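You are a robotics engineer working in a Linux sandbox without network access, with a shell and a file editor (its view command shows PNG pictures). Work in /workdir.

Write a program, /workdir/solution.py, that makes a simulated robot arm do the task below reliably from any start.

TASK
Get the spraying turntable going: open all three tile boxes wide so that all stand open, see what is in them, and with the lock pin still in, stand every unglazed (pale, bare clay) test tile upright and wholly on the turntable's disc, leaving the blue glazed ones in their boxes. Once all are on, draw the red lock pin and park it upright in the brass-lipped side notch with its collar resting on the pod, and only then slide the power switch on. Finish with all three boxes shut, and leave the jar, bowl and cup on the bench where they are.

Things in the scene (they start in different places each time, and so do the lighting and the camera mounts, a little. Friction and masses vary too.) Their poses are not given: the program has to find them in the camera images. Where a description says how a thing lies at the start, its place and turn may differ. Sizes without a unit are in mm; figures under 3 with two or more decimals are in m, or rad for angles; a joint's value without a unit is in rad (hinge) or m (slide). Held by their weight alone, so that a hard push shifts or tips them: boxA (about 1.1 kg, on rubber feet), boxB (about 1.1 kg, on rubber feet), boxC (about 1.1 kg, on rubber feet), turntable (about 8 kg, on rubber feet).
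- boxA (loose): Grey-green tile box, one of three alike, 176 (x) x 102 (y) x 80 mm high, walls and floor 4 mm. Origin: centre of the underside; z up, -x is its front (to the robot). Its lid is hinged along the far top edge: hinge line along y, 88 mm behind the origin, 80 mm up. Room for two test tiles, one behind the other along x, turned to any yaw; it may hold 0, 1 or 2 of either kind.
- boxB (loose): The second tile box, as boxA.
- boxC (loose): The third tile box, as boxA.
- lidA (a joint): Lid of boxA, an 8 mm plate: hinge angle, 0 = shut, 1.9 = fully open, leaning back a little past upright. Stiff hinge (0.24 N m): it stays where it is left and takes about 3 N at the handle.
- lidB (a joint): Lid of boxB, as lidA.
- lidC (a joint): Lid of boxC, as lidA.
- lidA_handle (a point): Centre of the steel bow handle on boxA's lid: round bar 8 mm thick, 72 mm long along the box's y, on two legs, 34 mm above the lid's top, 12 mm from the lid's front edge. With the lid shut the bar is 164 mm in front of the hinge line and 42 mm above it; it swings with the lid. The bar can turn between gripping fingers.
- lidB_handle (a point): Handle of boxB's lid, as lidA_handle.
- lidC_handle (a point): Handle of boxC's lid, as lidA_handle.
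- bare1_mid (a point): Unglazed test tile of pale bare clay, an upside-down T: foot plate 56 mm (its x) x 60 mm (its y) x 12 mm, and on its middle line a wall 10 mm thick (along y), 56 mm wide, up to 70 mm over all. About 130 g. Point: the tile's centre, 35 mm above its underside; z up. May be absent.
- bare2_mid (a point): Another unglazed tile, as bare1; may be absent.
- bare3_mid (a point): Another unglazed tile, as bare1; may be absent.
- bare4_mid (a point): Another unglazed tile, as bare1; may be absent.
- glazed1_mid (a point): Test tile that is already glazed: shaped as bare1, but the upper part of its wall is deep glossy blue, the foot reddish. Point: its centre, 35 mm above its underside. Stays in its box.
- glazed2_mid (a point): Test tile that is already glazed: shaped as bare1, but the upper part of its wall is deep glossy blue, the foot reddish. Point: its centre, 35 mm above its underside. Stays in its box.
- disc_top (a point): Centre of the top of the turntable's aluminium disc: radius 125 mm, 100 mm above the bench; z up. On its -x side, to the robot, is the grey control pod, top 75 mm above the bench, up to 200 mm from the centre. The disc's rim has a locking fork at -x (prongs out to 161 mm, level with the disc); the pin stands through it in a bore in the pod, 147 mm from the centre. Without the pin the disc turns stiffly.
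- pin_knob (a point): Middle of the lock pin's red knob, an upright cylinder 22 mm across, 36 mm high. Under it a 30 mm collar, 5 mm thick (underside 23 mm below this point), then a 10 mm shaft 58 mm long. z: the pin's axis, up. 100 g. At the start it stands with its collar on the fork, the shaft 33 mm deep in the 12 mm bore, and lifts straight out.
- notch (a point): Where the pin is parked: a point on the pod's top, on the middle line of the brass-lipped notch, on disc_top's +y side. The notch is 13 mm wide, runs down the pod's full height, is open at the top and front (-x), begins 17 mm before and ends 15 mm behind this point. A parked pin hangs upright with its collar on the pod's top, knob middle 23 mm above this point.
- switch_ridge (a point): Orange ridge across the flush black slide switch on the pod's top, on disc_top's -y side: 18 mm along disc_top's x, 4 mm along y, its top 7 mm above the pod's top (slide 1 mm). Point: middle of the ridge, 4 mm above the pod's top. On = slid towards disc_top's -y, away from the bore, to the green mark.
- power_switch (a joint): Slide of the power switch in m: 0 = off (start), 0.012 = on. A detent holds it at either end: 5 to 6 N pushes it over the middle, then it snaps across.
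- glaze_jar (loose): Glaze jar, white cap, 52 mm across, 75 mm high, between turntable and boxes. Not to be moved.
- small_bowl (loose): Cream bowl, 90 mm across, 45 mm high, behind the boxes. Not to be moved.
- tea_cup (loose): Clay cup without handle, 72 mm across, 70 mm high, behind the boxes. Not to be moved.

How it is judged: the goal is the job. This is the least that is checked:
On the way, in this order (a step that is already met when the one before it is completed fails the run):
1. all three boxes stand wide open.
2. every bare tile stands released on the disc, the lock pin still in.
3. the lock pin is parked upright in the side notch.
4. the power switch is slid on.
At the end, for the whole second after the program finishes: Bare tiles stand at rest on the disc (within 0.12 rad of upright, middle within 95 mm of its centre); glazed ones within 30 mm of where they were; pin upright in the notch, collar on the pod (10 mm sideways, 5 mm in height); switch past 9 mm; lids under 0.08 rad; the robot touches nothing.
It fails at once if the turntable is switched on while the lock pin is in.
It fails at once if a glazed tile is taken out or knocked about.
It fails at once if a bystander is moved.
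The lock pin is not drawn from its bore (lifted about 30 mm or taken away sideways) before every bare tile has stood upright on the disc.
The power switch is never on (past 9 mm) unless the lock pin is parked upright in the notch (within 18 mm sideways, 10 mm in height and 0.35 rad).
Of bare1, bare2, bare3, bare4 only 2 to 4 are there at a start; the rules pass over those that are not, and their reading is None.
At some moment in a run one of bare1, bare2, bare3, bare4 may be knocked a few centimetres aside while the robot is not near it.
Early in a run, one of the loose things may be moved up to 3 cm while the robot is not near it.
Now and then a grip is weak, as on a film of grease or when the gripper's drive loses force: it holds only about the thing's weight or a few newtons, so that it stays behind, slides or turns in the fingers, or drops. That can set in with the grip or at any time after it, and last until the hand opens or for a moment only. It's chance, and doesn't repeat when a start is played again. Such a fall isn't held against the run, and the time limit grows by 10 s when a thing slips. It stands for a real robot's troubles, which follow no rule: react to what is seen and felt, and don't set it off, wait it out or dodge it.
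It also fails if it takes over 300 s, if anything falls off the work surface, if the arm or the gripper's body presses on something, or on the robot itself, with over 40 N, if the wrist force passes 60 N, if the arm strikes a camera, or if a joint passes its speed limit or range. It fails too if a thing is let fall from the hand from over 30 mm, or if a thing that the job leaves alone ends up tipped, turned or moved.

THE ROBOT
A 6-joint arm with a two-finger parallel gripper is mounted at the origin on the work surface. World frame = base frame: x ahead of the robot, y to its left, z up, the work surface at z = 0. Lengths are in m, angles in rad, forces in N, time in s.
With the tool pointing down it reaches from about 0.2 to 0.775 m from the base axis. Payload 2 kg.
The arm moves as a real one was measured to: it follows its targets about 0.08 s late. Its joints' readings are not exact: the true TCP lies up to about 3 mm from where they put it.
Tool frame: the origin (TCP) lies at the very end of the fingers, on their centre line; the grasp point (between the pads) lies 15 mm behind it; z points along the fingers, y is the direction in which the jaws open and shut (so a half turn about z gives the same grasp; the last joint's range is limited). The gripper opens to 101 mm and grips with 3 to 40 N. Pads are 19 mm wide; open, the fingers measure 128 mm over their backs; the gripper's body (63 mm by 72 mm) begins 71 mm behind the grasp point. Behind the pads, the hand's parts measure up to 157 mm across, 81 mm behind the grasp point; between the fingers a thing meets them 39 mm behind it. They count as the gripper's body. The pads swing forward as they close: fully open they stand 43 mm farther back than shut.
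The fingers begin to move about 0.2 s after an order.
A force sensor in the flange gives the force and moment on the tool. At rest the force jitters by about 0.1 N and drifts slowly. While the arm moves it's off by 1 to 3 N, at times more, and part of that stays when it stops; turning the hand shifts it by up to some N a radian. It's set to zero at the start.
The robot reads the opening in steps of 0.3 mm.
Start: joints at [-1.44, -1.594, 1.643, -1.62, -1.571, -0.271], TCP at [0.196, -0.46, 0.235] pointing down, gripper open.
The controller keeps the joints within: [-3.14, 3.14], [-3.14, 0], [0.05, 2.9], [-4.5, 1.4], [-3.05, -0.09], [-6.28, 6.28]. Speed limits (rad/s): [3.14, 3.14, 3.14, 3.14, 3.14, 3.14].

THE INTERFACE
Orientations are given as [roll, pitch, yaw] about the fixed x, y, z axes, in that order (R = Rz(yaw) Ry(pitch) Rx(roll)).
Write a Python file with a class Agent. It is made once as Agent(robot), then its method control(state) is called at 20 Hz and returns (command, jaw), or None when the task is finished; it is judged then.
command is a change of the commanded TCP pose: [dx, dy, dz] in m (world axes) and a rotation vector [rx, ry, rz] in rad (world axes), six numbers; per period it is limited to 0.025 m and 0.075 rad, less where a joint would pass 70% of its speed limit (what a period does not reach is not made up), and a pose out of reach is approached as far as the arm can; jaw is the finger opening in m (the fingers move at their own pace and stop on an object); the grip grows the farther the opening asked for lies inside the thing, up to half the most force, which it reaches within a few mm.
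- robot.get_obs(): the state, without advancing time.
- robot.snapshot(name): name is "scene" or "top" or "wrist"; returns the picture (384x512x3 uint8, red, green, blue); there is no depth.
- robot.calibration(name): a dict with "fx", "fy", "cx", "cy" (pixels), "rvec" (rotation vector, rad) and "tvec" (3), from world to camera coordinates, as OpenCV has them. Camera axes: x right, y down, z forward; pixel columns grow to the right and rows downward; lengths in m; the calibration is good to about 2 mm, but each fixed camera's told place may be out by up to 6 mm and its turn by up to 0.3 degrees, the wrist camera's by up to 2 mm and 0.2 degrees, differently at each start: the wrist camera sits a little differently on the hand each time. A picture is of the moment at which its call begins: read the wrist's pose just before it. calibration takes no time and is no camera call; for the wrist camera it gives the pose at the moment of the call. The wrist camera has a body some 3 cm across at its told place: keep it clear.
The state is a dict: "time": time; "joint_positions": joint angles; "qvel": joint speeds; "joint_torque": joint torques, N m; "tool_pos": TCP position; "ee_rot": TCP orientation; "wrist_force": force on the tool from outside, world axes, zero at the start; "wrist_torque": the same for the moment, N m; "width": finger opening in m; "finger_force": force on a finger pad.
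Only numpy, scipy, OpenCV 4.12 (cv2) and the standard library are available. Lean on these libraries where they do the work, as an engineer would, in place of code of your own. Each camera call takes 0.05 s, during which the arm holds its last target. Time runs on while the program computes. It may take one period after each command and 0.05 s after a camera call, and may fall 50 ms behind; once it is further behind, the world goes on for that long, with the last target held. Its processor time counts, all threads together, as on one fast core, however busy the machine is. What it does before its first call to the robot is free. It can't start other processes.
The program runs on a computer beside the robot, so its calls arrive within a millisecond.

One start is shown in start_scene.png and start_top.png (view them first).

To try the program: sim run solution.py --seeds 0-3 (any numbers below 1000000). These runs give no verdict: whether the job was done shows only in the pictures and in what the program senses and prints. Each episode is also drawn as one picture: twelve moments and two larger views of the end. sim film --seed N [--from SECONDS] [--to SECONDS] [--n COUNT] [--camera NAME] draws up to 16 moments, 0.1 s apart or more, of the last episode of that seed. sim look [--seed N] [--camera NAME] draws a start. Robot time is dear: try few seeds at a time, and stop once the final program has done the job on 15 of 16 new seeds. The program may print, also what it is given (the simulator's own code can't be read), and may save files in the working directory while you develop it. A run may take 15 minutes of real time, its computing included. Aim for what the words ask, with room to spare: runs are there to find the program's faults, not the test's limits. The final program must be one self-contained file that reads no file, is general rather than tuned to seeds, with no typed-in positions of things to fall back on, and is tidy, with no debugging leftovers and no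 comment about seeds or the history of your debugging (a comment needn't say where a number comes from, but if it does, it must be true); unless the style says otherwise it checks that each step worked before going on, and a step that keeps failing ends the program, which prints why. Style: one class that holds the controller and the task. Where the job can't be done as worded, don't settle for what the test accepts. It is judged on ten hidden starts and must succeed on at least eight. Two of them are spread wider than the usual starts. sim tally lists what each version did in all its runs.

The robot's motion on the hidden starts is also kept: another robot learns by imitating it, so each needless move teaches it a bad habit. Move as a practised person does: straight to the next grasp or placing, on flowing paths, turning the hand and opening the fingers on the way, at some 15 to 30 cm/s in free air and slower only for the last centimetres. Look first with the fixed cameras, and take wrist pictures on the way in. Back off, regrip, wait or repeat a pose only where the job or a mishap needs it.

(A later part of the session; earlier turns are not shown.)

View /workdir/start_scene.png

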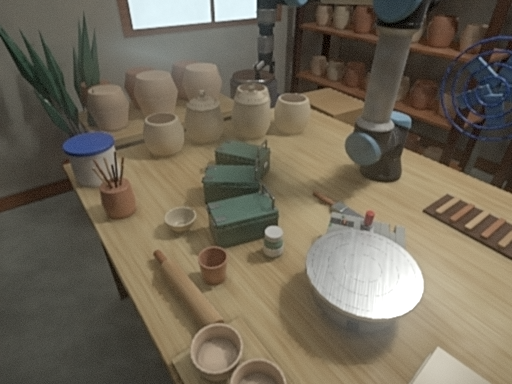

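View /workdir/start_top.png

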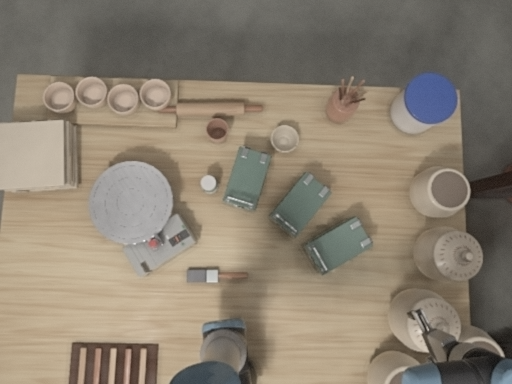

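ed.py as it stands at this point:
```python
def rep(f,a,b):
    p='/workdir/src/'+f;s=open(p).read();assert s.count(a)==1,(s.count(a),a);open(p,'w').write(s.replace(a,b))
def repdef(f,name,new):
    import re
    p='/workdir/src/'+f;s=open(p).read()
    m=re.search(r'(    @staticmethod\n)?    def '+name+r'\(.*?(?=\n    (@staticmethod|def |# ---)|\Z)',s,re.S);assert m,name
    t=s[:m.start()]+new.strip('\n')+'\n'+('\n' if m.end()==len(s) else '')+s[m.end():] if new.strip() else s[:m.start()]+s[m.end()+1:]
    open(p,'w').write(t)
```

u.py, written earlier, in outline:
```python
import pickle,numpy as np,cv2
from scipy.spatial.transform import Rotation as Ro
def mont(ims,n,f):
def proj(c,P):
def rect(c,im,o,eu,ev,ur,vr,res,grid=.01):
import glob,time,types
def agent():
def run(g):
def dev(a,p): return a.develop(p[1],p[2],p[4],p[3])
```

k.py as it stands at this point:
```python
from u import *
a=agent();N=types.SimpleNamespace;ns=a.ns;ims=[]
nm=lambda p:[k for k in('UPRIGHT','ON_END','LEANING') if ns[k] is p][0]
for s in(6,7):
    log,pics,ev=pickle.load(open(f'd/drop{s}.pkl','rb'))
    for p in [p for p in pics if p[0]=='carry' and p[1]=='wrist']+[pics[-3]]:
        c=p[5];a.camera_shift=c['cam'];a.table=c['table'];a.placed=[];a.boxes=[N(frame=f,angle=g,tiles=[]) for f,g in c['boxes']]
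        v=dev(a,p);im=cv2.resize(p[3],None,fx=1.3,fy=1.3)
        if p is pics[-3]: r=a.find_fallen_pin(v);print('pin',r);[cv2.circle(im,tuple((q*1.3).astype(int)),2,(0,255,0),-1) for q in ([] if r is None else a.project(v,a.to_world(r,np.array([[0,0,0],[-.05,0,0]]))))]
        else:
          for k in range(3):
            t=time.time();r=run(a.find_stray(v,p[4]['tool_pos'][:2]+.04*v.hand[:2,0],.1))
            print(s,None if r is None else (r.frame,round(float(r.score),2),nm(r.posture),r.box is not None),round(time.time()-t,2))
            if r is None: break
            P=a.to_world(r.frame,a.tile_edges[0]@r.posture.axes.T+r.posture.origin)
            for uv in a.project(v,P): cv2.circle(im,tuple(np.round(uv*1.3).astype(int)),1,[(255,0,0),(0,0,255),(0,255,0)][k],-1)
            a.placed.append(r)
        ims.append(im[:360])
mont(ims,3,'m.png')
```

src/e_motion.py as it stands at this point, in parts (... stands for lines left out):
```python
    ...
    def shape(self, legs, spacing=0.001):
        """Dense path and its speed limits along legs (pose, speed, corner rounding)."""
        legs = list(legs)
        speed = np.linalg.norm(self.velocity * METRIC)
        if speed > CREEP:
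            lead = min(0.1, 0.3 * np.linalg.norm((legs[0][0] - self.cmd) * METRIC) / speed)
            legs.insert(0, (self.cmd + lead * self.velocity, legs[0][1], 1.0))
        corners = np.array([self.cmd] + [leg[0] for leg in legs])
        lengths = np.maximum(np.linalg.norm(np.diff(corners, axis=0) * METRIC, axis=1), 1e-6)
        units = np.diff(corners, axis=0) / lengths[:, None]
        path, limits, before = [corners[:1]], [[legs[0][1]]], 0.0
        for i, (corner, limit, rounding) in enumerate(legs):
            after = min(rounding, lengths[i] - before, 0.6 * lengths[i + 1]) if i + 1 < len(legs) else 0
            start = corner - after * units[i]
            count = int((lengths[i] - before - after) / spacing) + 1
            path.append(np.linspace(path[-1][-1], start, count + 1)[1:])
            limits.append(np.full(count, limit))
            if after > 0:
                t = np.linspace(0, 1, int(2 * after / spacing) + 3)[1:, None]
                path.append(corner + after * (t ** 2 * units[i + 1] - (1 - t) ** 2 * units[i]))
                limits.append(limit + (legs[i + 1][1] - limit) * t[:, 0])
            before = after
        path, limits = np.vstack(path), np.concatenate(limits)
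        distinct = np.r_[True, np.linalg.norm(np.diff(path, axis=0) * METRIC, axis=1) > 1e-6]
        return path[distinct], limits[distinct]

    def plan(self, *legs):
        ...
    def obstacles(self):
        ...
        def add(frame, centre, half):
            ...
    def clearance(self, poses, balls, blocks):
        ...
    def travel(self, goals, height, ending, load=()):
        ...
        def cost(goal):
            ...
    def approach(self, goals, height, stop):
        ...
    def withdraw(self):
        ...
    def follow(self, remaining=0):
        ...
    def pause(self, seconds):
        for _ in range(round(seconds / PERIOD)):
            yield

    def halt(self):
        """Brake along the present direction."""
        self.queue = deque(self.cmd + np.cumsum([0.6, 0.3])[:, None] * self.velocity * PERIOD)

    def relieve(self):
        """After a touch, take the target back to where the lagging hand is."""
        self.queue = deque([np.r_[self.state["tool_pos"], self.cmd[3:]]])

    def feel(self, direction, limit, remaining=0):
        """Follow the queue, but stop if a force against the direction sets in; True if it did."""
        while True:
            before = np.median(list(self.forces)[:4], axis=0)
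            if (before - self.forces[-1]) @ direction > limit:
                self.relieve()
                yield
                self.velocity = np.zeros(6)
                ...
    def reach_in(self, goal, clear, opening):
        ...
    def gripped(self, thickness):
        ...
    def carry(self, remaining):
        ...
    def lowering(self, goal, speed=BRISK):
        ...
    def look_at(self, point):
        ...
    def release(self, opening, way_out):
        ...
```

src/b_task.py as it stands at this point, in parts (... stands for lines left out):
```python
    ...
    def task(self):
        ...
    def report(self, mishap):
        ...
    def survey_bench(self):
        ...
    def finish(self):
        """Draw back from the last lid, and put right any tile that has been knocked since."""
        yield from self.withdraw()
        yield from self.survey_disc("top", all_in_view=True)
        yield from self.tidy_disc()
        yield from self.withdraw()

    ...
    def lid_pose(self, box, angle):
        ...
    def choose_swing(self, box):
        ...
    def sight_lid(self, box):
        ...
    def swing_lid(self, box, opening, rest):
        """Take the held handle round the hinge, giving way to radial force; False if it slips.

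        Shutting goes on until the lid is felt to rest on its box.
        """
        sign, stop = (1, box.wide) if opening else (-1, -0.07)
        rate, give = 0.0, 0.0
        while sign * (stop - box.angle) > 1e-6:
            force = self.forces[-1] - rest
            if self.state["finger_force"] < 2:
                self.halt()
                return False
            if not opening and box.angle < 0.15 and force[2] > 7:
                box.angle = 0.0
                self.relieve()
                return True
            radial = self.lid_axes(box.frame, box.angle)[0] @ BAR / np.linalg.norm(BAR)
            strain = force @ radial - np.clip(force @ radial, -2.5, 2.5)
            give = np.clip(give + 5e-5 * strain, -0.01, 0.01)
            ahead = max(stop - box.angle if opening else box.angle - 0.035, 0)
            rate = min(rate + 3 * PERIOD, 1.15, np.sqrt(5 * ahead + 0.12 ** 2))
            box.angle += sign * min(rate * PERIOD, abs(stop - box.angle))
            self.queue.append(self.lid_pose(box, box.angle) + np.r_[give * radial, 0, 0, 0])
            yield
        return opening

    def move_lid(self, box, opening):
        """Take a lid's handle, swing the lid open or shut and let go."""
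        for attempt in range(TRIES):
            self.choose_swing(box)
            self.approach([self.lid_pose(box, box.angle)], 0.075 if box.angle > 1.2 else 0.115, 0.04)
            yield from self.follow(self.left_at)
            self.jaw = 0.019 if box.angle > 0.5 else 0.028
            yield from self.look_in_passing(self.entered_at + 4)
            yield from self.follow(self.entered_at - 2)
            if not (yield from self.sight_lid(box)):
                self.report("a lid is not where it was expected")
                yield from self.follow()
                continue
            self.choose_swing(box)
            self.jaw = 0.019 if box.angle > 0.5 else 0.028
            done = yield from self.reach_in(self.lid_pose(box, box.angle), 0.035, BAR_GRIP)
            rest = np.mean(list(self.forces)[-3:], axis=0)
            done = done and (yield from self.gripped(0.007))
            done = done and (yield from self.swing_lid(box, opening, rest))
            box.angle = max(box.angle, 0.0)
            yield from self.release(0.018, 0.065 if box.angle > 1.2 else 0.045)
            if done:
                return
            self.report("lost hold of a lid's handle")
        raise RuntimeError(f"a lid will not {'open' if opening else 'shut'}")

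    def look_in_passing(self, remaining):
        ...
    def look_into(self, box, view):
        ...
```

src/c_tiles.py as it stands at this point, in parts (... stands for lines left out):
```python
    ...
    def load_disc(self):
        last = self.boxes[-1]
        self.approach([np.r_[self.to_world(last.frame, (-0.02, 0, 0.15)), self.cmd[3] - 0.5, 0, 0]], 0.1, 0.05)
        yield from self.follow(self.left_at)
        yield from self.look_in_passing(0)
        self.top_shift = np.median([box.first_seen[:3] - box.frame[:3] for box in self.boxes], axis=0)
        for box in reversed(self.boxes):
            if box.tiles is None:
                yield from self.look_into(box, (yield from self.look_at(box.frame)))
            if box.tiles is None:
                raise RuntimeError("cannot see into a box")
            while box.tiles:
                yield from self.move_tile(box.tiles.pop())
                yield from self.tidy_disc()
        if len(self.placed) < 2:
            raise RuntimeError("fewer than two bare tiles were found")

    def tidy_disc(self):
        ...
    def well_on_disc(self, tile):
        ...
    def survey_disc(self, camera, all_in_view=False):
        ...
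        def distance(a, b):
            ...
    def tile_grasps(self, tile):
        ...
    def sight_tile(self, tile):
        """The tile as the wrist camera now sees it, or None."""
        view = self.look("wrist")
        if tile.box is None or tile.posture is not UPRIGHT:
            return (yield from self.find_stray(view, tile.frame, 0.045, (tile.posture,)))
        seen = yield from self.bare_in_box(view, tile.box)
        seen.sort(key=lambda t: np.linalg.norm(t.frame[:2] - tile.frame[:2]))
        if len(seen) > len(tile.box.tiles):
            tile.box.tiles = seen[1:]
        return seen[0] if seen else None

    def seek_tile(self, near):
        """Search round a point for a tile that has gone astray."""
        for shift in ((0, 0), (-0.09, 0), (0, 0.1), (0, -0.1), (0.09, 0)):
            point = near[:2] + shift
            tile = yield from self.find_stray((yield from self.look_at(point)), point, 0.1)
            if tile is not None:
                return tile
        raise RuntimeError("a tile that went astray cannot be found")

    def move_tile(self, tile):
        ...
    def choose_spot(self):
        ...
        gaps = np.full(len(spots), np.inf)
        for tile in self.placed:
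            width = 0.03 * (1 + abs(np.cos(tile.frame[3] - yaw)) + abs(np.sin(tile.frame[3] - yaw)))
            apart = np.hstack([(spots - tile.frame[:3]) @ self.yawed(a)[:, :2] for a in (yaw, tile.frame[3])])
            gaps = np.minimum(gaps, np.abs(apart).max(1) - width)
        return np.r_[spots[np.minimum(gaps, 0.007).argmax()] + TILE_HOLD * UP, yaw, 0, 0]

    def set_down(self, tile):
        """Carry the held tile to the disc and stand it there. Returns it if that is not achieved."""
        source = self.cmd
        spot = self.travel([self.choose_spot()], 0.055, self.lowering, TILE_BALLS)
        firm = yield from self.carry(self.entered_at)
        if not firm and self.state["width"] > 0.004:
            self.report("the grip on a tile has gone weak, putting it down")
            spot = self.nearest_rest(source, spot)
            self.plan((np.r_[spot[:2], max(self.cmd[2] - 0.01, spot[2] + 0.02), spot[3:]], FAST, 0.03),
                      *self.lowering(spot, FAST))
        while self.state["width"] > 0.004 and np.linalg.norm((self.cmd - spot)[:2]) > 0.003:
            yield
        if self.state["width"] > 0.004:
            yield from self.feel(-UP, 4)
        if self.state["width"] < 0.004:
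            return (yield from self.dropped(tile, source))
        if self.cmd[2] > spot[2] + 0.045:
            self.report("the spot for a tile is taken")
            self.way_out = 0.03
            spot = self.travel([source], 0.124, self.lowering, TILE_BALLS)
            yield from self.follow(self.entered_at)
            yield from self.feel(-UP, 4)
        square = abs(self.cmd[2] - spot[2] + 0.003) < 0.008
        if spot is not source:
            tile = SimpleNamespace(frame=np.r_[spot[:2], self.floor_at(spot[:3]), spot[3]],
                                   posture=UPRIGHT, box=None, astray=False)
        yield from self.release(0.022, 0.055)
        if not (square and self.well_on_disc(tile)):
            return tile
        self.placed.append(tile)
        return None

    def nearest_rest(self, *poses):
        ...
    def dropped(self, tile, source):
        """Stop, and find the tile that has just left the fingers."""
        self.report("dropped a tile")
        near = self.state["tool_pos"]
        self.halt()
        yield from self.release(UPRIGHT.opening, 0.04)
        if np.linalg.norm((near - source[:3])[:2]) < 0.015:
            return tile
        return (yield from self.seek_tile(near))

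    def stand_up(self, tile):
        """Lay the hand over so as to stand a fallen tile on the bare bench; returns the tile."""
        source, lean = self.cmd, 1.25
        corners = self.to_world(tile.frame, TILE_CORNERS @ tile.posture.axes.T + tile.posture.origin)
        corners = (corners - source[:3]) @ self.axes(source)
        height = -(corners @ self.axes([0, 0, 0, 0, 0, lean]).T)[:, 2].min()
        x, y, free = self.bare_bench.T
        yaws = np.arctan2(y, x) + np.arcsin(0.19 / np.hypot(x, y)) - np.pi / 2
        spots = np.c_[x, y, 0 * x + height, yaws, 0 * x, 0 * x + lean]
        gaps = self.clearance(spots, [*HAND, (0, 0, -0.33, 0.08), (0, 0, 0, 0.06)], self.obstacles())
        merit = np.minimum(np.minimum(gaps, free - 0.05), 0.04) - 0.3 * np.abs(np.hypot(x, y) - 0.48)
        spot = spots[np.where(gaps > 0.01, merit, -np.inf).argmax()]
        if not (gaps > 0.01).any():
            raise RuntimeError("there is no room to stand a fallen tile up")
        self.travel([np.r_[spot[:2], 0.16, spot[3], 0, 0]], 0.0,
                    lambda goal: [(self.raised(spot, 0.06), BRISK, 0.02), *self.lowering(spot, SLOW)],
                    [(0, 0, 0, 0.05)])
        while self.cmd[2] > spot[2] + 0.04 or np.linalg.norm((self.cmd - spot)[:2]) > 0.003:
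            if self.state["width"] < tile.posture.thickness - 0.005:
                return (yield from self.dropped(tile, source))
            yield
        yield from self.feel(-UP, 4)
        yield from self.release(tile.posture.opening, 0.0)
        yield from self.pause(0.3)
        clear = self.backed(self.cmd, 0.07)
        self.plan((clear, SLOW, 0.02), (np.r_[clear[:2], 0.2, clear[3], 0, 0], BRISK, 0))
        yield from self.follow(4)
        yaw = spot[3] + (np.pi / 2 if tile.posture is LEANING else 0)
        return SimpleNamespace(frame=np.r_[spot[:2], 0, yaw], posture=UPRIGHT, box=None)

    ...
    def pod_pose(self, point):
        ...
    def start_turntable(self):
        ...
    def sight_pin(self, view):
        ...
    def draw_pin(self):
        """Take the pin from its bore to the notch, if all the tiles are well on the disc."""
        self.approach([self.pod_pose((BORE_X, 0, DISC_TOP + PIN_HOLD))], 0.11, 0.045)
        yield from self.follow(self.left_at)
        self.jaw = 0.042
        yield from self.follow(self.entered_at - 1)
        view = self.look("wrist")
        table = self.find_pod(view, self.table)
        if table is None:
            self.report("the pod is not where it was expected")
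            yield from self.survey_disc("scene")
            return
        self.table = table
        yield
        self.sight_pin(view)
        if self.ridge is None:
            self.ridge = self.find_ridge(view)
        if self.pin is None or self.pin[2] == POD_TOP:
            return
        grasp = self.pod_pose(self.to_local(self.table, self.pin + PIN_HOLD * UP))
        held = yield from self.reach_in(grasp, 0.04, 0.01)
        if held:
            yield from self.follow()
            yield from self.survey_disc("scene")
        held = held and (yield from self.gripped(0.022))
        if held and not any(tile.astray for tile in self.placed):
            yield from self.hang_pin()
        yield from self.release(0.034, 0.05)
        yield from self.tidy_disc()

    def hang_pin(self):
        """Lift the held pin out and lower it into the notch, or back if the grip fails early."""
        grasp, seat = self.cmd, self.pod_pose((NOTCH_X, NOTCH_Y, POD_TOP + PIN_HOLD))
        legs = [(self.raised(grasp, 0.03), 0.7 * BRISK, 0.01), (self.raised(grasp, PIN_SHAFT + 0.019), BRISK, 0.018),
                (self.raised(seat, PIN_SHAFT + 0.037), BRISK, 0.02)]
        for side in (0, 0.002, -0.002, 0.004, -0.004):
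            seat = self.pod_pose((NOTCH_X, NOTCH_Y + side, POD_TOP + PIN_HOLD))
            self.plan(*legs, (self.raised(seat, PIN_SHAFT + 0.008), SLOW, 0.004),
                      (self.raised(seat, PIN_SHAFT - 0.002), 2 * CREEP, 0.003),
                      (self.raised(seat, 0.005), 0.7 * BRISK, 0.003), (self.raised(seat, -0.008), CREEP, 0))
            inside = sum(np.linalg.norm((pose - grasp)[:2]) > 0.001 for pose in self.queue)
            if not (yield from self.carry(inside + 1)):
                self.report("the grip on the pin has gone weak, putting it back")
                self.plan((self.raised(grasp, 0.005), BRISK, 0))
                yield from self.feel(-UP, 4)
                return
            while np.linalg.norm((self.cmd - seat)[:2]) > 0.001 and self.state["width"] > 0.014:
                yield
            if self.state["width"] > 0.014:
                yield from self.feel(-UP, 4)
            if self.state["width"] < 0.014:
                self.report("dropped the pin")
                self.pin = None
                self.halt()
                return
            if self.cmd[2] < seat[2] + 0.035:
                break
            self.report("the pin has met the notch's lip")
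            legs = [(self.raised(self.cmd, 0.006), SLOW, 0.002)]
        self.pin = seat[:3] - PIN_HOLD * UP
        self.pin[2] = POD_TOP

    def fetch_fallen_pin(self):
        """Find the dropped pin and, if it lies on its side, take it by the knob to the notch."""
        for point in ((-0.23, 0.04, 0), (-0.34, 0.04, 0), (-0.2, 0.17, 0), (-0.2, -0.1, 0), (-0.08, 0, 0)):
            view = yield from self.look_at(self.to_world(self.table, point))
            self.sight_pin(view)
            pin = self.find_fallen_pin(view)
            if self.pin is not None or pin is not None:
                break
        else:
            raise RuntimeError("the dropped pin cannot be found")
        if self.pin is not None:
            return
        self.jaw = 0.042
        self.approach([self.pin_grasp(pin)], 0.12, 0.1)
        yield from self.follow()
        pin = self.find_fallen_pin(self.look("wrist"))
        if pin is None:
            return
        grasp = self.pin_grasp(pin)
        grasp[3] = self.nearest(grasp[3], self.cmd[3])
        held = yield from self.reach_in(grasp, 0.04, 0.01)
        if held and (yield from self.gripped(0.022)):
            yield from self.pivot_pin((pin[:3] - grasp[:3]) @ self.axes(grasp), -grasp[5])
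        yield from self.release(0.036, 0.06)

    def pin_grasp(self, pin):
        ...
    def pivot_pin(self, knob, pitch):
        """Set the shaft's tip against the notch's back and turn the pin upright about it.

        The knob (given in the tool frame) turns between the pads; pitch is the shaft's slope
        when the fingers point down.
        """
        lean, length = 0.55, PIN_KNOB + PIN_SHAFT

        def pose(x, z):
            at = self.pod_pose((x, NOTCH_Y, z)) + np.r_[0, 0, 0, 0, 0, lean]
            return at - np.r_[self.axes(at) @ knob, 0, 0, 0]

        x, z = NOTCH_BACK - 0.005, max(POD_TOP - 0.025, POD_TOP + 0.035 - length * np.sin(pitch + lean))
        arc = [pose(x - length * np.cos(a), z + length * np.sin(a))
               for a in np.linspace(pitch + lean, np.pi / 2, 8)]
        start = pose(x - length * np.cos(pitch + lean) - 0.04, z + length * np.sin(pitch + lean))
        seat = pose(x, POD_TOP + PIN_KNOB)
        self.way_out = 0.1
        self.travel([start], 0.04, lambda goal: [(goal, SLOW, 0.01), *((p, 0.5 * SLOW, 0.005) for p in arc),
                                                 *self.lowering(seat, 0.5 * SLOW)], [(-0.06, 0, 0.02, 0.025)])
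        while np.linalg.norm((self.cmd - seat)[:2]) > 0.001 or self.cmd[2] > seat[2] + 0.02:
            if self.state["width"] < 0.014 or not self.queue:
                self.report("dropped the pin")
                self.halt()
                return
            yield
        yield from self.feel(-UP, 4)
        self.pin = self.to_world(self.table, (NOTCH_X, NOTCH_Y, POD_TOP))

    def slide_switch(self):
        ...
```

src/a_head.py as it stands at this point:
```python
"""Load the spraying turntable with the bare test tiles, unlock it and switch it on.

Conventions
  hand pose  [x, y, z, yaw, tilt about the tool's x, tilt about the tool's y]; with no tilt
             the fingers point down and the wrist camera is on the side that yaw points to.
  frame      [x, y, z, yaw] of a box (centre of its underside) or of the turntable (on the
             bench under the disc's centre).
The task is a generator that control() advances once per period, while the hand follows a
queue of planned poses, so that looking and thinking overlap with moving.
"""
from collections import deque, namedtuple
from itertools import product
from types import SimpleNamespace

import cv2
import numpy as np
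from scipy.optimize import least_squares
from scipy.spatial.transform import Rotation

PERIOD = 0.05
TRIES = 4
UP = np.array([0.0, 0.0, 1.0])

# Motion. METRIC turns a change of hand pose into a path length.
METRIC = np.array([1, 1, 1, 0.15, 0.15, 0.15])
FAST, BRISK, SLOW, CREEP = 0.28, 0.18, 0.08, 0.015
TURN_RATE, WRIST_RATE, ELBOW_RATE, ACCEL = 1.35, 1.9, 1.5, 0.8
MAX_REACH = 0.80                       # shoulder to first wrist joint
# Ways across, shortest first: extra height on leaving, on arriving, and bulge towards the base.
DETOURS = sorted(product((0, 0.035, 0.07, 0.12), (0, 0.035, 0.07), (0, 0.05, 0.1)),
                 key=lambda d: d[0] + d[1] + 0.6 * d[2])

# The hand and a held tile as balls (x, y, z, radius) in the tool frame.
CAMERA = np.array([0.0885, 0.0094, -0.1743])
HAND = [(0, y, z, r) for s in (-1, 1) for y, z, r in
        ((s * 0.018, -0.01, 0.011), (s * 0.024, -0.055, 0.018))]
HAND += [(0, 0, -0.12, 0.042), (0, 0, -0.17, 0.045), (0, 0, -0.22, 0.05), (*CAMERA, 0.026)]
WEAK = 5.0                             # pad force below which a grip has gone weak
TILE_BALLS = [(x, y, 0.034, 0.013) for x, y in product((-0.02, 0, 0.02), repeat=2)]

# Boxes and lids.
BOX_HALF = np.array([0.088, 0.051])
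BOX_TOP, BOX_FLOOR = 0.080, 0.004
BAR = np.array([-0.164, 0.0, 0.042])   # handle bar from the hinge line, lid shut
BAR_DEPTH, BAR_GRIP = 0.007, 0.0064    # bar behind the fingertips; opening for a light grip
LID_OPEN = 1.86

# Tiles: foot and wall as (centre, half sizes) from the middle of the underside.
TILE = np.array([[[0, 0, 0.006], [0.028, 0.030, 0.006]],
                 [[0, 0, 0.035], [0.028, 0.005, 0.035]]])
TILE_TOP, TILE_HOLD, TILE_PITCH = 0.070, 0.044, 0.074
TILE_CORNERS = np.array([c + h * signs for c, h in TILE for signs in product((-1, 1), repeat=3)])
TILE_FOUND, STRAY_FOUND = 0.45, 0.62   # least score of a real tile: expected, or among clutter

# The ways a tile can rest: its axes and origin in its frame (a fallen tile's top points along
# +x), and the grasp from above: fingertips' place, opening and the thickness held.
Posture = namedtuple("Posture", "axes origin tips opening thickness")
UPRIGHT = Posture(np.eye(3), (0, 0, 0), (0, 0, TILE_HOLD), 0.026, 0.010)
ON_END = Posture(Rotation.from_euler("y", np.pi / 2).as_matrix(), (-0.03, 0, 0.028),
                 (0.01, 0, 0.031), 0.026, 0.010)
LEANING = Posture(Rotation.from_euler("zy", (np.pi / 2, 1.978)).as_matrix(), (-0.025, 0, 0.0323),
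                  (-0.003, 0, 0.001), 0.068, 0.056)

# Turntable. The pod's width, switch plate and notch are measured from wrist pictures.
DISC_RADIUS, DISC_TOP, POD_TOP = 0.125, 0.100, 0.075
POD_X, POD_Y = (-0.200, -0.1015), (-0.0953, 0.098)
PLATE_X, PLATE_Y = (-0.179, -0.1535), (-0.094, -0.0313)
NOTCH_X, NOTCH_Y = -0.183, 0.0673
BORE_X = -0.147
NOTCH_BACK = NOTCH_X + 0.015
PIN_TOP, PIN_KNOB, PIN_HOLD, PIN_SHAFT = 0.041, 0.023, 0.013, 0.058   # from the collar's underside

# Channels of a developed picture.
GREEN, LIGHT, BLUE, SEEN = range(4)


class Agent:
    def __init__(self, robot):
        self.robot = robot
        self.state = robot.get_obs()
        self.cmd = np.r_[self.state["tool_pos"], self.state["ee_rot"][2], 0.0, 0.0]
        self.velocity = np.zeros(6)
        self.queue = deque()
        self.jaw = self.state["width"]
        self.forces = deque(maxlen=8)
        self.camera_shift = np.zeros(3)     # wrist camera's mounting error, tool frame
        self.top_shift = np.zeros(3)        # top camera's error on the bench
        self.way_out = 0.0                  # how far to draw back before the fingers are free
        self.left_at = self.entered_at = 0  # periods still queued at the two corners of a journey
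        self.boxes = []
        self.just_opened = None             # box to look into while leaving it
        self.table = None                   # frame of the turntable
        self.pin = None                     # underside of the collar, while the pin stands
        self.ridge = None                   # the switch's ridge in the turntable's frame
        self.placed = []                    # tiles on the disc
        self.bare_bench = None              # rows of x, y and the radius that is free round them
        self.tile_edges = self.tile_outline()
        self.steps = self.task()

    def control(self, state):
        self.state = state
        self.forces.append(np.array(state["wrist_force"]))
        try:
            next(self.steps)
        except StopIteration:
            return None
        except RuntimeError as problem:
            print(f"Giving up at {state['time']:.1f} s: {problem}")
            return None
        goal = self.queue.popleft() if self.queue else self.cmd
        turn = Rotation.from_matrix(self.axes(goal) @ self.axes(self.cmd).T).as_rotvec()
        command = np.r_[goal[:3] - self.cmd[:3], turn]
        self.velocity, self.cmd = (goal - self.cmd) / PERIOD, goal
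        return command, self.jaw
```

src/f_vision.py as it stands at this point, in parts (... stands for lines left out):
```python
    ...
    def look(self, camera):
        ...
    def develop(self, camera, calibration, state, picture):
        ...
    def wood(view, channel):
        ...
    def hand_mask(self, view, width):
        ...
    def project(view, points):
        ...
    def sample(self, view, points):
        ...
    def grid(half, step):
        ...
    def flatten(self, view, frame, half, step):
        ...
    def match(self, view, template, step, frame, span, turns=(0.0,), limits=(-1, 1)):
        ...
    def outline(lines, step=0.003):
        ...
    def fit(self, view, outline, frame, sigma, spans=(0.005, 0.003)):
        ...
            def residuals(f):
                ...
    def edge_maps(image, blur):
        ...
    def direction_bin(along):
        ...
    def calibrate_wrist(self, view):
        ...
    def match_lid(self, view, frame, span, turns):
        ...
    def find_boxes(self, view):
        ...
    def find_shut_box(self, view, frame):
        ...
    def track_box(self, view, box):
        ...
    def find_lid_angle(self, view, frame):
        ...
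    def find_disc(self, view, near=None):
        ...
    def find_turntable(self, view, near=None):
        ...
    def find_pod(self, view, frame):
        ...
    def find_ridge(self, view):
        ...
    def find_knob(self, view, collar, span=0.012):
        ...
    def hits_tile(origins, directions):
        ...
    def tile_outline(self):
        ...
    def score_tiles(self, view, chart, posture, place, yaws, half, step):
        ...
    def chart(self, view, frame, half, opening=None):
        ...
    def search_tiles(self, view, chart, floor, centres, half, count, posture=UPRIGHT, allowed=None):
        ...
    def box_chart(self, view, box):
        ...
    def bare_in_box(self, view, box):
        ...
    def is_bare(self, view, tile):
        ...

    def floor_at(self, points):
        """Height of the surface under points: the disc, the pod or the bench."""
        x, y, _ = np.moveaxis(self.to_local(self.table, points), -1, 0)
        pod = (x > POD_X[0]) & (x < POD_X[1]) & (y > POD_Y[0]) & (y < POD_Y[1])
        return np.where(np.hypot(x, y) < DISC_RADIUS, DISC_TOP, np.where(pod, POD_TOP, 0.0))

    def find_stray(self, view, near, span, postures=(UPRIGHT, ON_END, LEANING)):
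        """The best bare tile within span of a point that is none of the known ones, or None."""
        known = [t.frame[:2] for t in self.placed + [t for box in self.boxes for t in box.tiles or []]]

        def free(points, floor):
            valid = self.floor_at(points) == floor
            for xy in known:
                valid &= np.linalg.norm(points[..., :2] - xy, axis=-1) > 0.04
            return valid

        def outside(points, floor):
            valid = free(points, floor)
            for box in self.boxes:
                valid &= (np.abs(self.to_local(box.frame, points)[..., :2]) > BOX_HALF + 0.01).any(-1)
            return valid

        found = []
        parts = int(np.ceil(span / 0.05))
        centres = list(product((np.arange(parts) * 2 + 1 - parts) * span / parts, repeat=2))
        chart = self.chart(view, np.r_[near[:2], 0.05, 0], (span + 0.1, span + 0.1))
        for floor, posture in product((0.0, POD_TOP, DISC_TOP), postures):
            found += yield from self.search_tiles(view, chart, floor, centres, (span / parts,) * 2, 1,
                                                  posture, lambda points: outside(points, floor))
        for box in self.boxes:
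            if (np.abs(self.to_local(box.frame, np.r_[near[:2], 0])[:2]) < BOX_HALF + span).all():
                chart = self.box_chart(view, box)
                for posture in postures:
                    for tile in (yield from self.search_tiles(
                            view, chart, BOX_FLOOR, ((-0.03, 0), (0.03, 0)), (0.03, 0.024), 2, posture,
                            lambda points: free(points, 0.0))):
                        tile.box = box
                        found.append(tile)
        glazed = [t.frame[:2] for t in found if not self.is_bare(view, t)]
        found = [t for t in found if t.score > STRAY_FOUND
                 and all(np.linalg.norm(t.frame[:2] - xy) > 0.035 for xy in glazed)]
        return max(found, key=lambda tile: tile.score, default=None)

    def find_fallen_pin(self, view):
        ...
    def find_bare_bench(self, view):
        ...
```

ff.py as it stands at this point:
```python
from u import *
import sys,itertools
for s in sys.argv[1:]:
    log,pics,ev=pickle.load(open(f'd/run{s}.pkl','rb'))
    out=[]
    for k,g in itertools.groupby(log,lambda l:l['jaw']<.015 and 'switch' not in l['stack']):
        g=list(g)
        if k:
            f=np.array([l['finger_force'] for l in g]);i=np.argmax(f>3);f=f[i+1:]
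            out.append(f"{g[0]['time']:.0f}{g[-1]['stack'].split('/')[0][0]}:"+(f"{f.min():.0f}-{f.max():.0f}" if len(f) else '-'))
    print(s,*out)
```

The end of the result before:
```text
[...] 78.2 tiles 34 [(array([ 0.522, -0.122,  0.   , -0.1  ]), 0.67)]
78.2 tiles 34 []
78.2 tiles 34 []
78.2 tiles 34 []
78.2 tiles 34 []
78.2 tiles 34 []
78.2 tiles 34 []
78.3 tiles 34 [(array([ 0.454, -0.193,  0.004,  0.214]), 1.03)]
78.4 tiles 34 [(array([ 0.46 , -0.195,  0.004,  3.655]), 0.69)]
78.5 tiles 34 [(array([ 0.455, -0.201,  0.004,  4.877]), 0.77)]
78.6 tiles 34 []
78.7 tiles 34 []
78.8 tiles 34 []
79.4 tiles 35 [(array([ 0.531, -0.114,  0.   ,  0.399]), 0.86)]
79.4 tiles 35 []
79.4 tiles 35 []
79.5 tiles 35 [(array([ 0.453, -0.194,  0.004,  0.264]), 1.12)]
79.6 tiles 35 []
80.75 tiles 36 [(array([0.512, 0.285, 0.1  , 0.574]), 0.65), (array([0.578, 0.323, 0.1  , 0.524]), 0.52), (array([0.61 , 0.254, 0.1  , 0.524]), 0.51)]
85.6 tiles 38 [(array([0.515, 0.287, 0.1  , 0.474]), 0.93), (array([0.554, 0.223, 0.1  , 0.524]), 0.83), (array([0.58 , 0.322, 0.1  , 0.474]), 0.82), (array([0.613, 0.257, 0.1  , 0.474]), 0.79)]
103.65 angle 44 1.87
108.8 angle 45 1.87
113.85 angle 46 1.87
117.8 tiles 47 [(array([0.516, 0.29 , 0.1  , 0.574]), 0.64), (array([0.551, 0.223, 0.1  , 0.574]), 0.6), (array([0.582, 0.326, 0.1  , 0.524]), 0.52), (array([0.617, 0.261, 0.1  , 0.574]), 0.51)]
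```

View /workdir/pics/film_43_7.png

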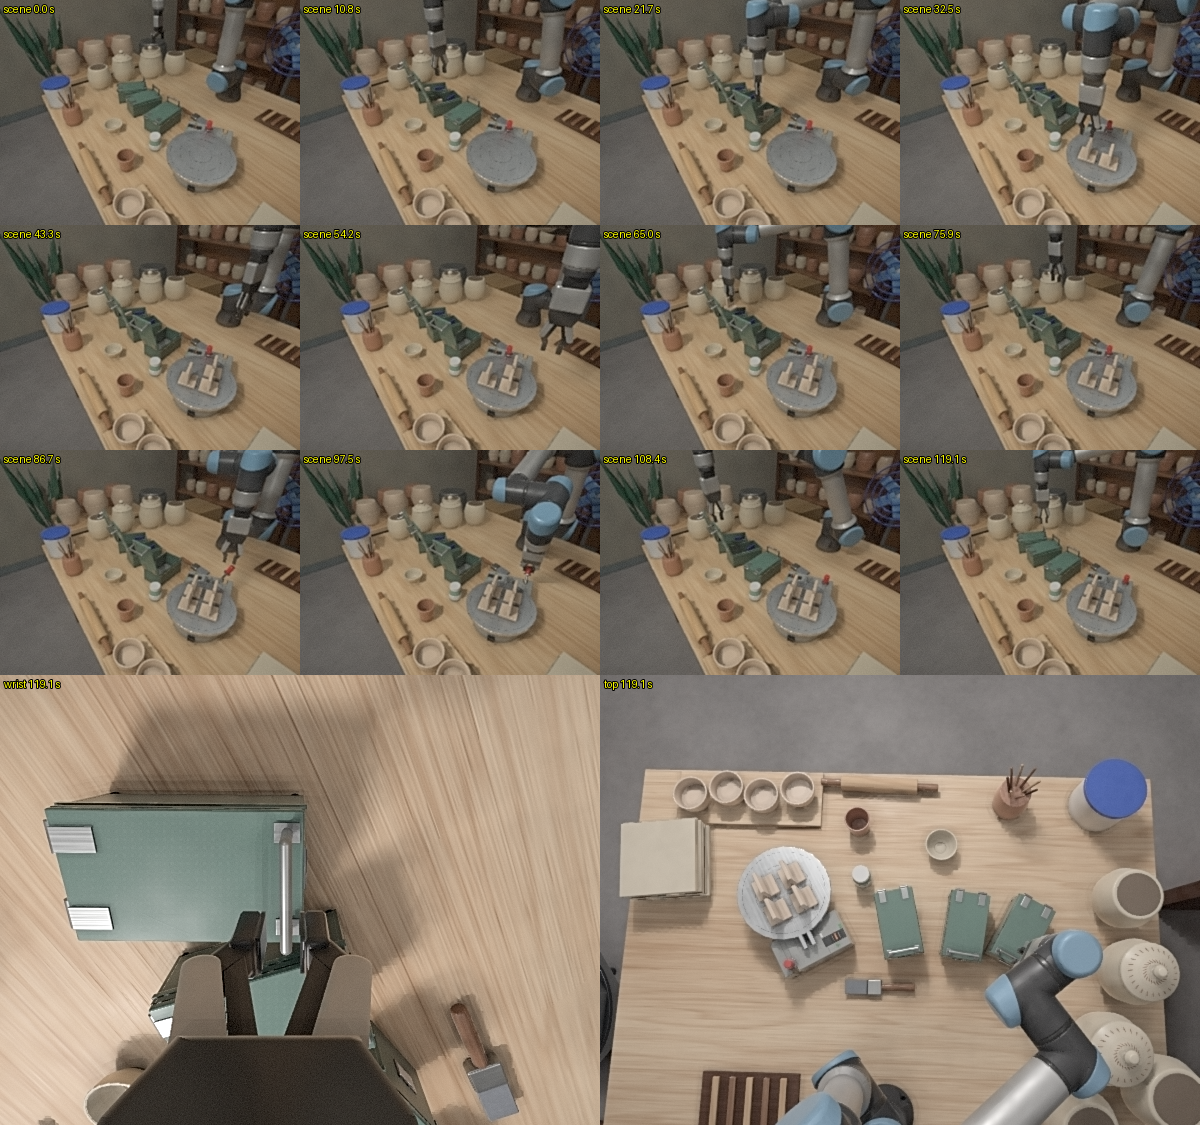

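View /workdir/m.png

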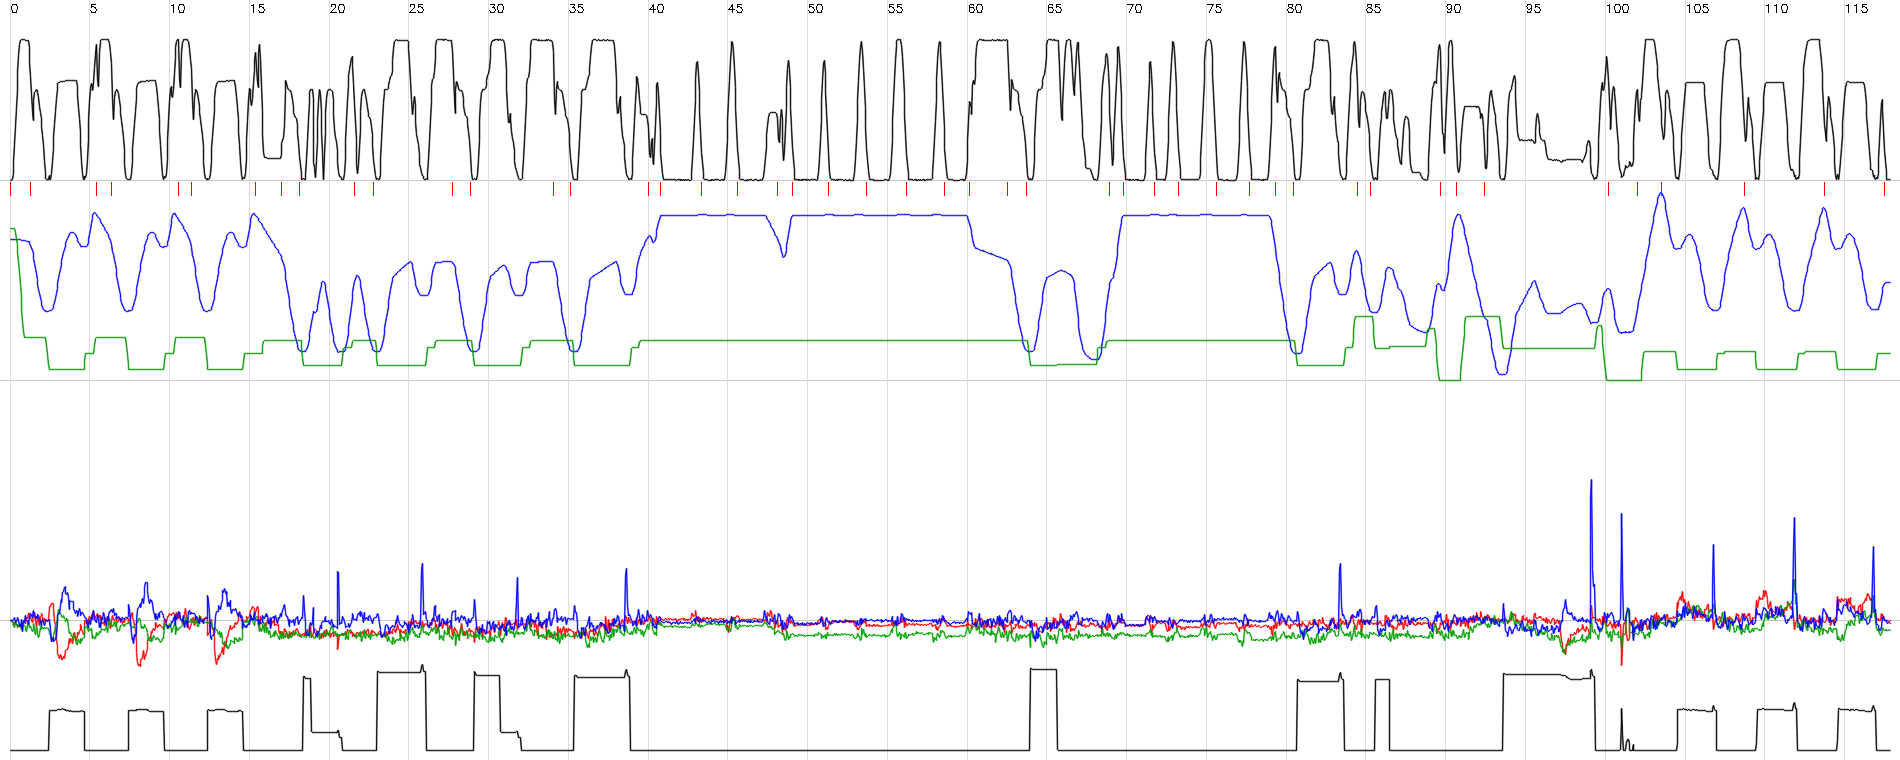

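```bash
cd /workdir; python3 - <<'E'
from ed import *
F='e_motion.py'
rep(F,'''            lead = min(0.1, 0.3 * np.linalg.norm((legs[0][0] - self.cmd) * METRIC) / speed)
''','''            first = (legs[0][0] - self.cmd) * METRIC
            distance = max(np.linalg.norm(first), 1e-6)
            swerve = 1 - first @ (self.velocity * METRIC) / (distance * speed)
            lead = max(min(0.1, 0.3 * distance / speed), 0.35 * swerve * speed / ACCEL)
''')
repdef(F,'feel','''
    def touching(self, direction, limit):
        """Whether a force against the direction has just set in. Fast motion is noisier."""
        before = np.median(list(self.forces)[:4], axis=0)
        fast = np.linalg.norm(self.velocity[:3]) > 0.05
        return (before - self.forces[-1]) @ direction > limit + 4 * fast

    def arrived(self):
        return not self.queue and np.abs(self.state["qvel"]).max() < 0.02

    def feel(self, direction, limit, remaining=0):
        """Follow the queue, but stop at a touch; True if there was one."""
        while not (len(self.queue) <= remaining if remaining else self.arrived()):
            if self.touching(direction, limit):
                yield from self.relieve()
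                return True
            yield
        return False
''')
repdef(F,'relieve','''
    def relieve(self):
        """After a touch, take the target back to where the lagging hand is."""
        self.queue = deque([np.r_[self.state["tool_pos"], self.cmd[3:]]])
        yield
        self.velocity = np.zeros(6)
''')
rep('b_task.py','                self.relieve()','                yield from self.relieve()')
repdef(F,'carry','''
    def carry(self, goal, thickness, weak=WEAK):
        """Follow the queue with a load, down to a touch over the goal.

        Returns "down", or "weak" or "lost" as soon as the grip fails.
        """
        faint = 0
        while not self.arrived():
            force = self.state["finger_force"]
            faint = faint + 1 if force < weak else 0
            if self.state["width"] < thickness - 0.005 or faint > 1 and force < 0.2:
                self.halt()
                return "lost"
            if faint > 1:
                return "weak"
            if np.linalg.norm((self.cmd - goal)[:2]) < 0.002 and self.velocity[2] < 0 and self.touching(-UP, 4):
                yield from self.relieve()
                break
            yield
        return "down"

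    def put_down(self, goal, thickness, clear):
        """With a failing grip, bring the load to just above its rest; "down" or "lost".

        The fingers creep once they could strike a load that has already fallen into place.
        """
        height, legs = self.cmd[2] - goal[2], []
        if np.linalg.norm((self.cmd - goal)[:2]) > 0.002:
            legs.append((self.raised(goal, max(height - 0.01, clear)), FAST, 0.02))
        if legs or height > 0.035:
            legs.append((self.raised(goal, 0.035), BRISK, 0.002))
        self.plan(*legs, (self.raised(goal, 0.016 if legs else min(height, 0.016)), 1.5 * CREEP, 0))
        return (yield from self.carry(goal, thickness, weak=0.2))
''')
F='c_tiles.py'
repdef(F,'set_down','''
    def set_down(self, tile):
        """Carry the held tile to the disc and stand it there. Returns it if that is in doubt."""
        source = self.cmd
        spot = self.travel([self.choose_spot()], 0.055, self.lowering, TILE_BALLS)
        outcome = yield from self.carry(spot, UPRIGHT.thickness)
        square = outcome == "down" and abs(self.cmd[2] - spot[2] + 0.003) < 0.008
        if outcome == "down" and self.cmd[2] > spot[2] + 0.04:
            self.report("the spot for a tile is taken")
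            self.way_out = 0.03
            spot = self.travel([source], 0.124, self.lowering, TILE_BALLS)
            outcome = yield from self.carry(spot, UPRIGHT.thickness)
        if outcome == "weak":
            self.report("the grip on a tile has gone weak, putting it down")
            spot = self.nearest_rest(source, spot)
            outcome = yield from self.put_down(spot, UPRIGHT.thickness, 0.05)
        if outcome == "lost":
            return (yield from self.dropped(tile, source))
        yield from self.release(0.022, 0.055)
        if spot is source:
            return tile
        tile = SimpleNamespace(frame=np.r_[spot[:2], self.floor_at(spot[:3]), spot[3]],
                               posture=UPRIGHT, box=None, astray=False)
        if not square:
            return tile
        self.placed.append(tile)
        return None
''')
rep(F,'''        """Stop, and find the tile that has just left the fingers."""''','''        """Find the tile that has just left the fingers."""''')
rep(F,'''        near = self.state["tool_pos"]
        self.halt()
''','''        near = self.state["tool_pos"]
''')
rep(F,'''        while self.cmd[2] > spot[2] + 0.04 or np.linalg.norm((self.cmd - spot)[:2]) > 0.003:
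            if self.state["width"] < tile.posture.thickness - 0.005:
                return (yield from self.dropped(tile, source))
            yield
        yield from self.feel(-UP, 4)
''','''        if (yield from self.carry(spot, tile.posture.thickness, weak=0.2)) == "lost":
            return (yield from self.dropped(tile, source))
''')
repdef(F,'hang_pin','''
    def hang_pin(self):
        """Lift the held pin out and lower it into the notch, or back if the grip fails early."""
        grasp, seat = self.cmd, self.pod_pose((NOTCH_X, NOTCH_Y, POD_TOP + PIN_HOLD))
        legs = [(self.raised(grasp, 0.03), 0.7 * BRISK, 0.01),
                (self.raised(grasp, PIN_SHAFT + 0.019), BRISK, 0.018),
                (self.raised(seat, PIN_SHAFT + 0.037), BRISK, 0.02)]
        for side in (0, 0.002, -0.002, 0.004, -0.004):
            seat = self.pod_pose((NOTCH_X, NOTCH_Y + side, POD_TOP + PIN_HOLD))
            self.plan(*legs, (self.raised(seat, PIN_SHAFT + 0.008), SLOW, 0.004),
                      (self.raised(seat, PIN_SHAFT - 0.002), 2 * CREEP, 0.003),
                      (self.raised(seat, 0.005), 0.7 * BRISK, 0.003), (self.raised(seat, -0.008), CREEP, 0))
            outcome = yield from self.carry(seat, KNOB)
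            if outcome != "down" or self.cmd[2] < seat[2] + 0.035:
                break
            self.report("the pin has met the notch's lip")
            legs = [(self.raised(self.cmd, 0.006), SLOW, 0.002)]
        in_bore = np.linalg.norm((self.cmd - grasp)[:2]) < 0.001
        if outcome == "weak":
            self.report("the grip on the pin has gone weak, putting it down")
            outcome = yield from self.put_down(grasp if in_bore else seat, KNOB, PIN_SHAFT + 0.03)
        if outcome == "lost":
            self.report("dropped the pin")
        if not in_bore:
            self.pin = None if outcome == "lost" else np.r_[seat[:2], POD_TOP]
''')
rep(F,'''        while np.linalg.norm((self.cmd - seat)[:2]) > 0.001 or self.cmd[2] > seat[2] + 0.02:
            if self.state["width"] < 0.014 or not self.queue:
                self.report("dropped the pin")
                self.halt()
                return
            yield
        yield from self.feel(-UP, 4)
        self.pin = self.to_world(self.table, (NOTCH_X, NOTCH_Y, POD_TOP))
''','''        if (yield from self.carry(seat, KNOB, weak=0.2)) == "lost":
            self.report("dropped the pin")
        else:
            self.pin = self.to_world(self.table, (NOTCH_X, NOTCH_Y, POD_TOP))
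''')
s=open('src/'+F).read().replace('gripped(0.022)','gripped(KNOB)');open('src/'+F,'w').write(s)
rep('a_head.py','BORE_X = -0.147\n','BORE_X, KNOB = -0.147, 0.022\n')
repdef(F,'survey_disc','''
    def locate_disc(self):
        """Bring the turntable's place up to date from the top camera."""
        centre = self.find_disc(self.look("top"), self.table)
        if centre is not None:
            self.move_table(np.r_[centre - self.table[:2], 0])

    def move_table(self, shift):
        self.table, self.pin = self.table + np.r_[shift, 0], self.pin + shift
        for tile in self.placed:
            tile.frame[:3] += shift

    def survey_disc(self):
        """Check the tiles on the disc with the scene camera, and mark those astray."""
        view = self.look("scene")
        centre = self.find_disc(view, self.table)
        if centre is not None:
            shift = np.r_[centre - self.table[:2], 0]
            if np.linalg.norm(shift) > 0.022:
                self.move_table(shift)
            else:
                view.eye -= shift
        yield
        chart = self.chart(view, np.r_[self.table[:2], DISC_TOP + 0.03, 0], (0.2, 0.2))
        seen = yield from self.search_tiles(
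            view, chart, DISC_TOP, list(product((-0.06, 0.06), repeat=2)), (0.06, 0.06), len(self.placed),
            allowed=lambda points: self.floor_at(points) == DISC_TOP)

        def distance(a, b):
            return np.linalg.norm(a.frame[:2] - b.frame[:2])

        missing = [tile for tile in self.placed if all(distance(t, tile) > 0.015 for t in seen)]
        moved = [t for t in seen if t.score > 0.55 and all(distance(t, tile) > 0.015 for tile in self.placed)]
        for tile in missing:
            tile.astray = True
            if moved:
                moved.sort(key=lambda t: distance(t, tile))
                tile.frame = moved.pop(0).frame
                tile.astray = not self.well_on_disc(tile)
''')
rep(F,'''                yield from self.follow()
                yield from self.survey_disc("top")
''','''                yield from self.follow()
                if self.placed:
                    yield from self.survey_disc()
                else:
                    self.locate_disc()
''')
s=open('src/'+F).read().replace('survey_disc("scene")','survey_disc()');open('src/'+F,'w').write(s)
rep('b_task.py','survey_disc("top", all_in_view=True)','survey_disc()')
rep(F,'''                yield from self.move_tile(box.tiles.pop())
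''','''                box.tiles.sort(key=lambda t: abs(self.nearest(t.frame[3] - self.cmd[3], -0.5, np.pi) + 0.5))
                yield from self.move_tile(box.tiles.pop(0))
''')
rep(F,"self.find_stray(view, tile.frame, 0.045, (tile.posture,))","self.find_stray(view, tile.frame, 0.045, 0.55, (tile.posture,))")
rep(F,"(yield from self.look_at(point)), point, 0.1)","(yield from self.look_at(point)), point, 0.1, 0.67)")
F='f_vision.py'
rep(F,"def find_stray(self, view, near, span, postures","def find_stray(self, view, near, span, least_score, postures")
rep(F,"t.score > STRAY_FOUND","t.score > least_score")
rep(F,"axis=-1) > 0.04\n","axis=-1) > 0.048\n")
rep('a_head.py',"TILE_FOUND, STRAY_FOUND = 0.45, 0.62   # least score of a real tile: expected, or among clutter","TILE_FOUND = 0.45                      # least score of a tile that is really there")
E
cat > k.py <<'E'
from u import *
a=agent();N=types.SimpleNamespace;ns=a.ns;a.ns['TILE_FOUND']=.2
from itertools import product
fs=[f'd/run{s}.pkl' for s in range(8)]+['d/drop6.pkl','d/drop7.pkl']
V=[(f,p,p[5]['table']) for f in fs for p in pickle.load(open(f,'rb'))[1] if p[1]=='scene']
for s in range(12):
    o=pickle.load(open(f'd/st/s{s}.pkl','rb'));T=a.find_turntable(a.develop('top',o['top'][0],o['st'],o['top'][1]));V.append((s,('','scene',*o['scene'],o['st']),T))
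for f,p,T in V:
    a.table=T;v=dev(a,p);c=a.find_disc(v,T);out=[]
    if c is not None: v.eye-=np.r_[c-T[:2],0]
    for op in(None,(.2,.2)):
        ch=a.chart(v,np.r_[T[:2],.13,0],(.2,.2),op)
        out.append([round(float(t.score),2) for t in run(a.search_tiles(v,ch,.1,list(product((-.06,.06),repeat=2)),(.06,.06),5,allowed=lambda P:a.floor_at(P)==.1))])
    print(f,None if c is None else (c-T[:2])*1000,out)
E
python3 k.py
```

```text
d/run1.pkl [8.2976 2.9978] [[0.88, 0.71, 0.61, 0.39], [0.81, 0.79, 0.52, 0.34]]
d/run6.pkl [7.3545 6.4455] [[0.43, 0.38, 0.37, 0.36, 0.34], [0.4, 0.37, 0.37, 0.37]]
d/run6.pkl [7.5959 6.7796] [[0.42, 0.38, 0.36, 0.36, 0.36], [0.4, 0.38, 0.38, 0.37]]
d/run6.pkl [6.7809 7.8349] [[0.43, 0.37, 0.37, 0.35], [0.41, 0.38, 0.37, 0.37]]
d/run6.pkl [7.6267 6.7841] [[0.42, 0.39, 0.36, 0.36, 0.35], [0.39, 0.38, 0.37, 0.36]]
d/run6.pkl None [[0.43, 0.4, 0.38, 0.31], [0.39, 0.39, 0.36]]
d/run7.pkl [-1.0984  9.0702] [[0.96, 0.89, 0.86, 0.82], [0.93, 0.83, 0.82, 0.79]]
d/drop6.pkl [7.3545 6.4455] [[0.43, 0.38, 0.37, 0.36, 0.34], [0.4, 0.37, 0.37, 0.37]]
d/drop6.pkl [7.5959 6.7796] [[0.42, 0.38, 0.36, 0.36, 0.36], [0.4, 0.38, 0.38, 0.37]]
d/drop6.pkl [6.7809 7.8349] [[0.43, 0.37, 0.37, 0.35], [0.41, 0.38, 0.37, 0.37]]
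d/drop6.pkl [7.6267 6.7841] [[0.42, 0.39, 0.36, 0.36, 0.35], [0.39, 0.38, 0.37, 0.36]]
d/drop6.pkl None [[0.43, 0.4, 0.38, 0.31], [0.39, 0.39, 0.36]]
d/drop7.pkl [ 2.9918 12.3383] [[0.5, 0.5, 0.42, 0.35, 0.33], [0.51, 0.51, 0.47, 0.42, 0.36]]
d/drop7.pkl [ 2.5266 11.6341] [[0.88, 0.7, 0.58, 0.49, 0.48], [0.76, 0.64, 0.61, 0.53, 0.45]]
d/drop7.pkl [ 3.7402 12.5036] [[0.86, 0.51, 0.5, 0.34, 0.34], [0.74, 0.52, 0.51, 0.42, 0.36]]
d/drop7.pkl [ 2.5921 12.4345] [[0.86, 0.52, 0.5, 0.33, 0.33], [0.74, 0.52, 0.48, 0.42, 0.36]]
d/drop7.pkl [-2.073  7.894] [[0.9, 0.5, 0.38, 0.33], [0.78, 0.51, 0.47, 0.44, 0.42]]
0 [-8.1021 -0.1943] [[0.37, 0.33, 0.32], [0.39, 0.37, 0.37]]
1 [16.2235 -2.1913] [[], [0.36]]
2 [-0.4451  9.9783] [[0.42, 0.4, 0.37], [0.55, 0.54, 0.36]]
3 [8.2747 5.8066] [[0.41, 0.4, 0.32], [0.43, 0.41, 0.38, 0.35, 0.33]]
4 [0.1713 0.8601] [[0.46, 0.41, 0.37, 0.36, 0.36], [0.51, 0.4, 0.36, 0.35]]
5 [5.9855 0.9056] [[0.4, 0.39, 0.34], [0.49, 0.44, 0.37]]
6 [3.7691 3.7088] [[0.44, 0.4, 0.38, 0.38, 0.36], [0.44, 0.39, 0.39, 0.35]]
7 [-0.434 11.424] [[0.47, 0.37, 0.36, 0.33], [0.47, 0.46, 0.42, 0.39, 0.37]]
8 [12.6825  5.7333] [[0.33, 0.31], [0.35, 0.35, 0.34]]
9 [1.7151 4.1541] [[0.42, 0.4, 0.38, 0.33], [0.47, 0.43, 0.42]]
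10 [5.6501 9.9018] [[0.44, 0.32, 0.3], [0.4, 0.35]]
11 [10.4607  0.7142] [[0.4, 0.38, 0.37, 0.35], [0.42, 0.4, 0.38, 0.35, 0.31]]
```

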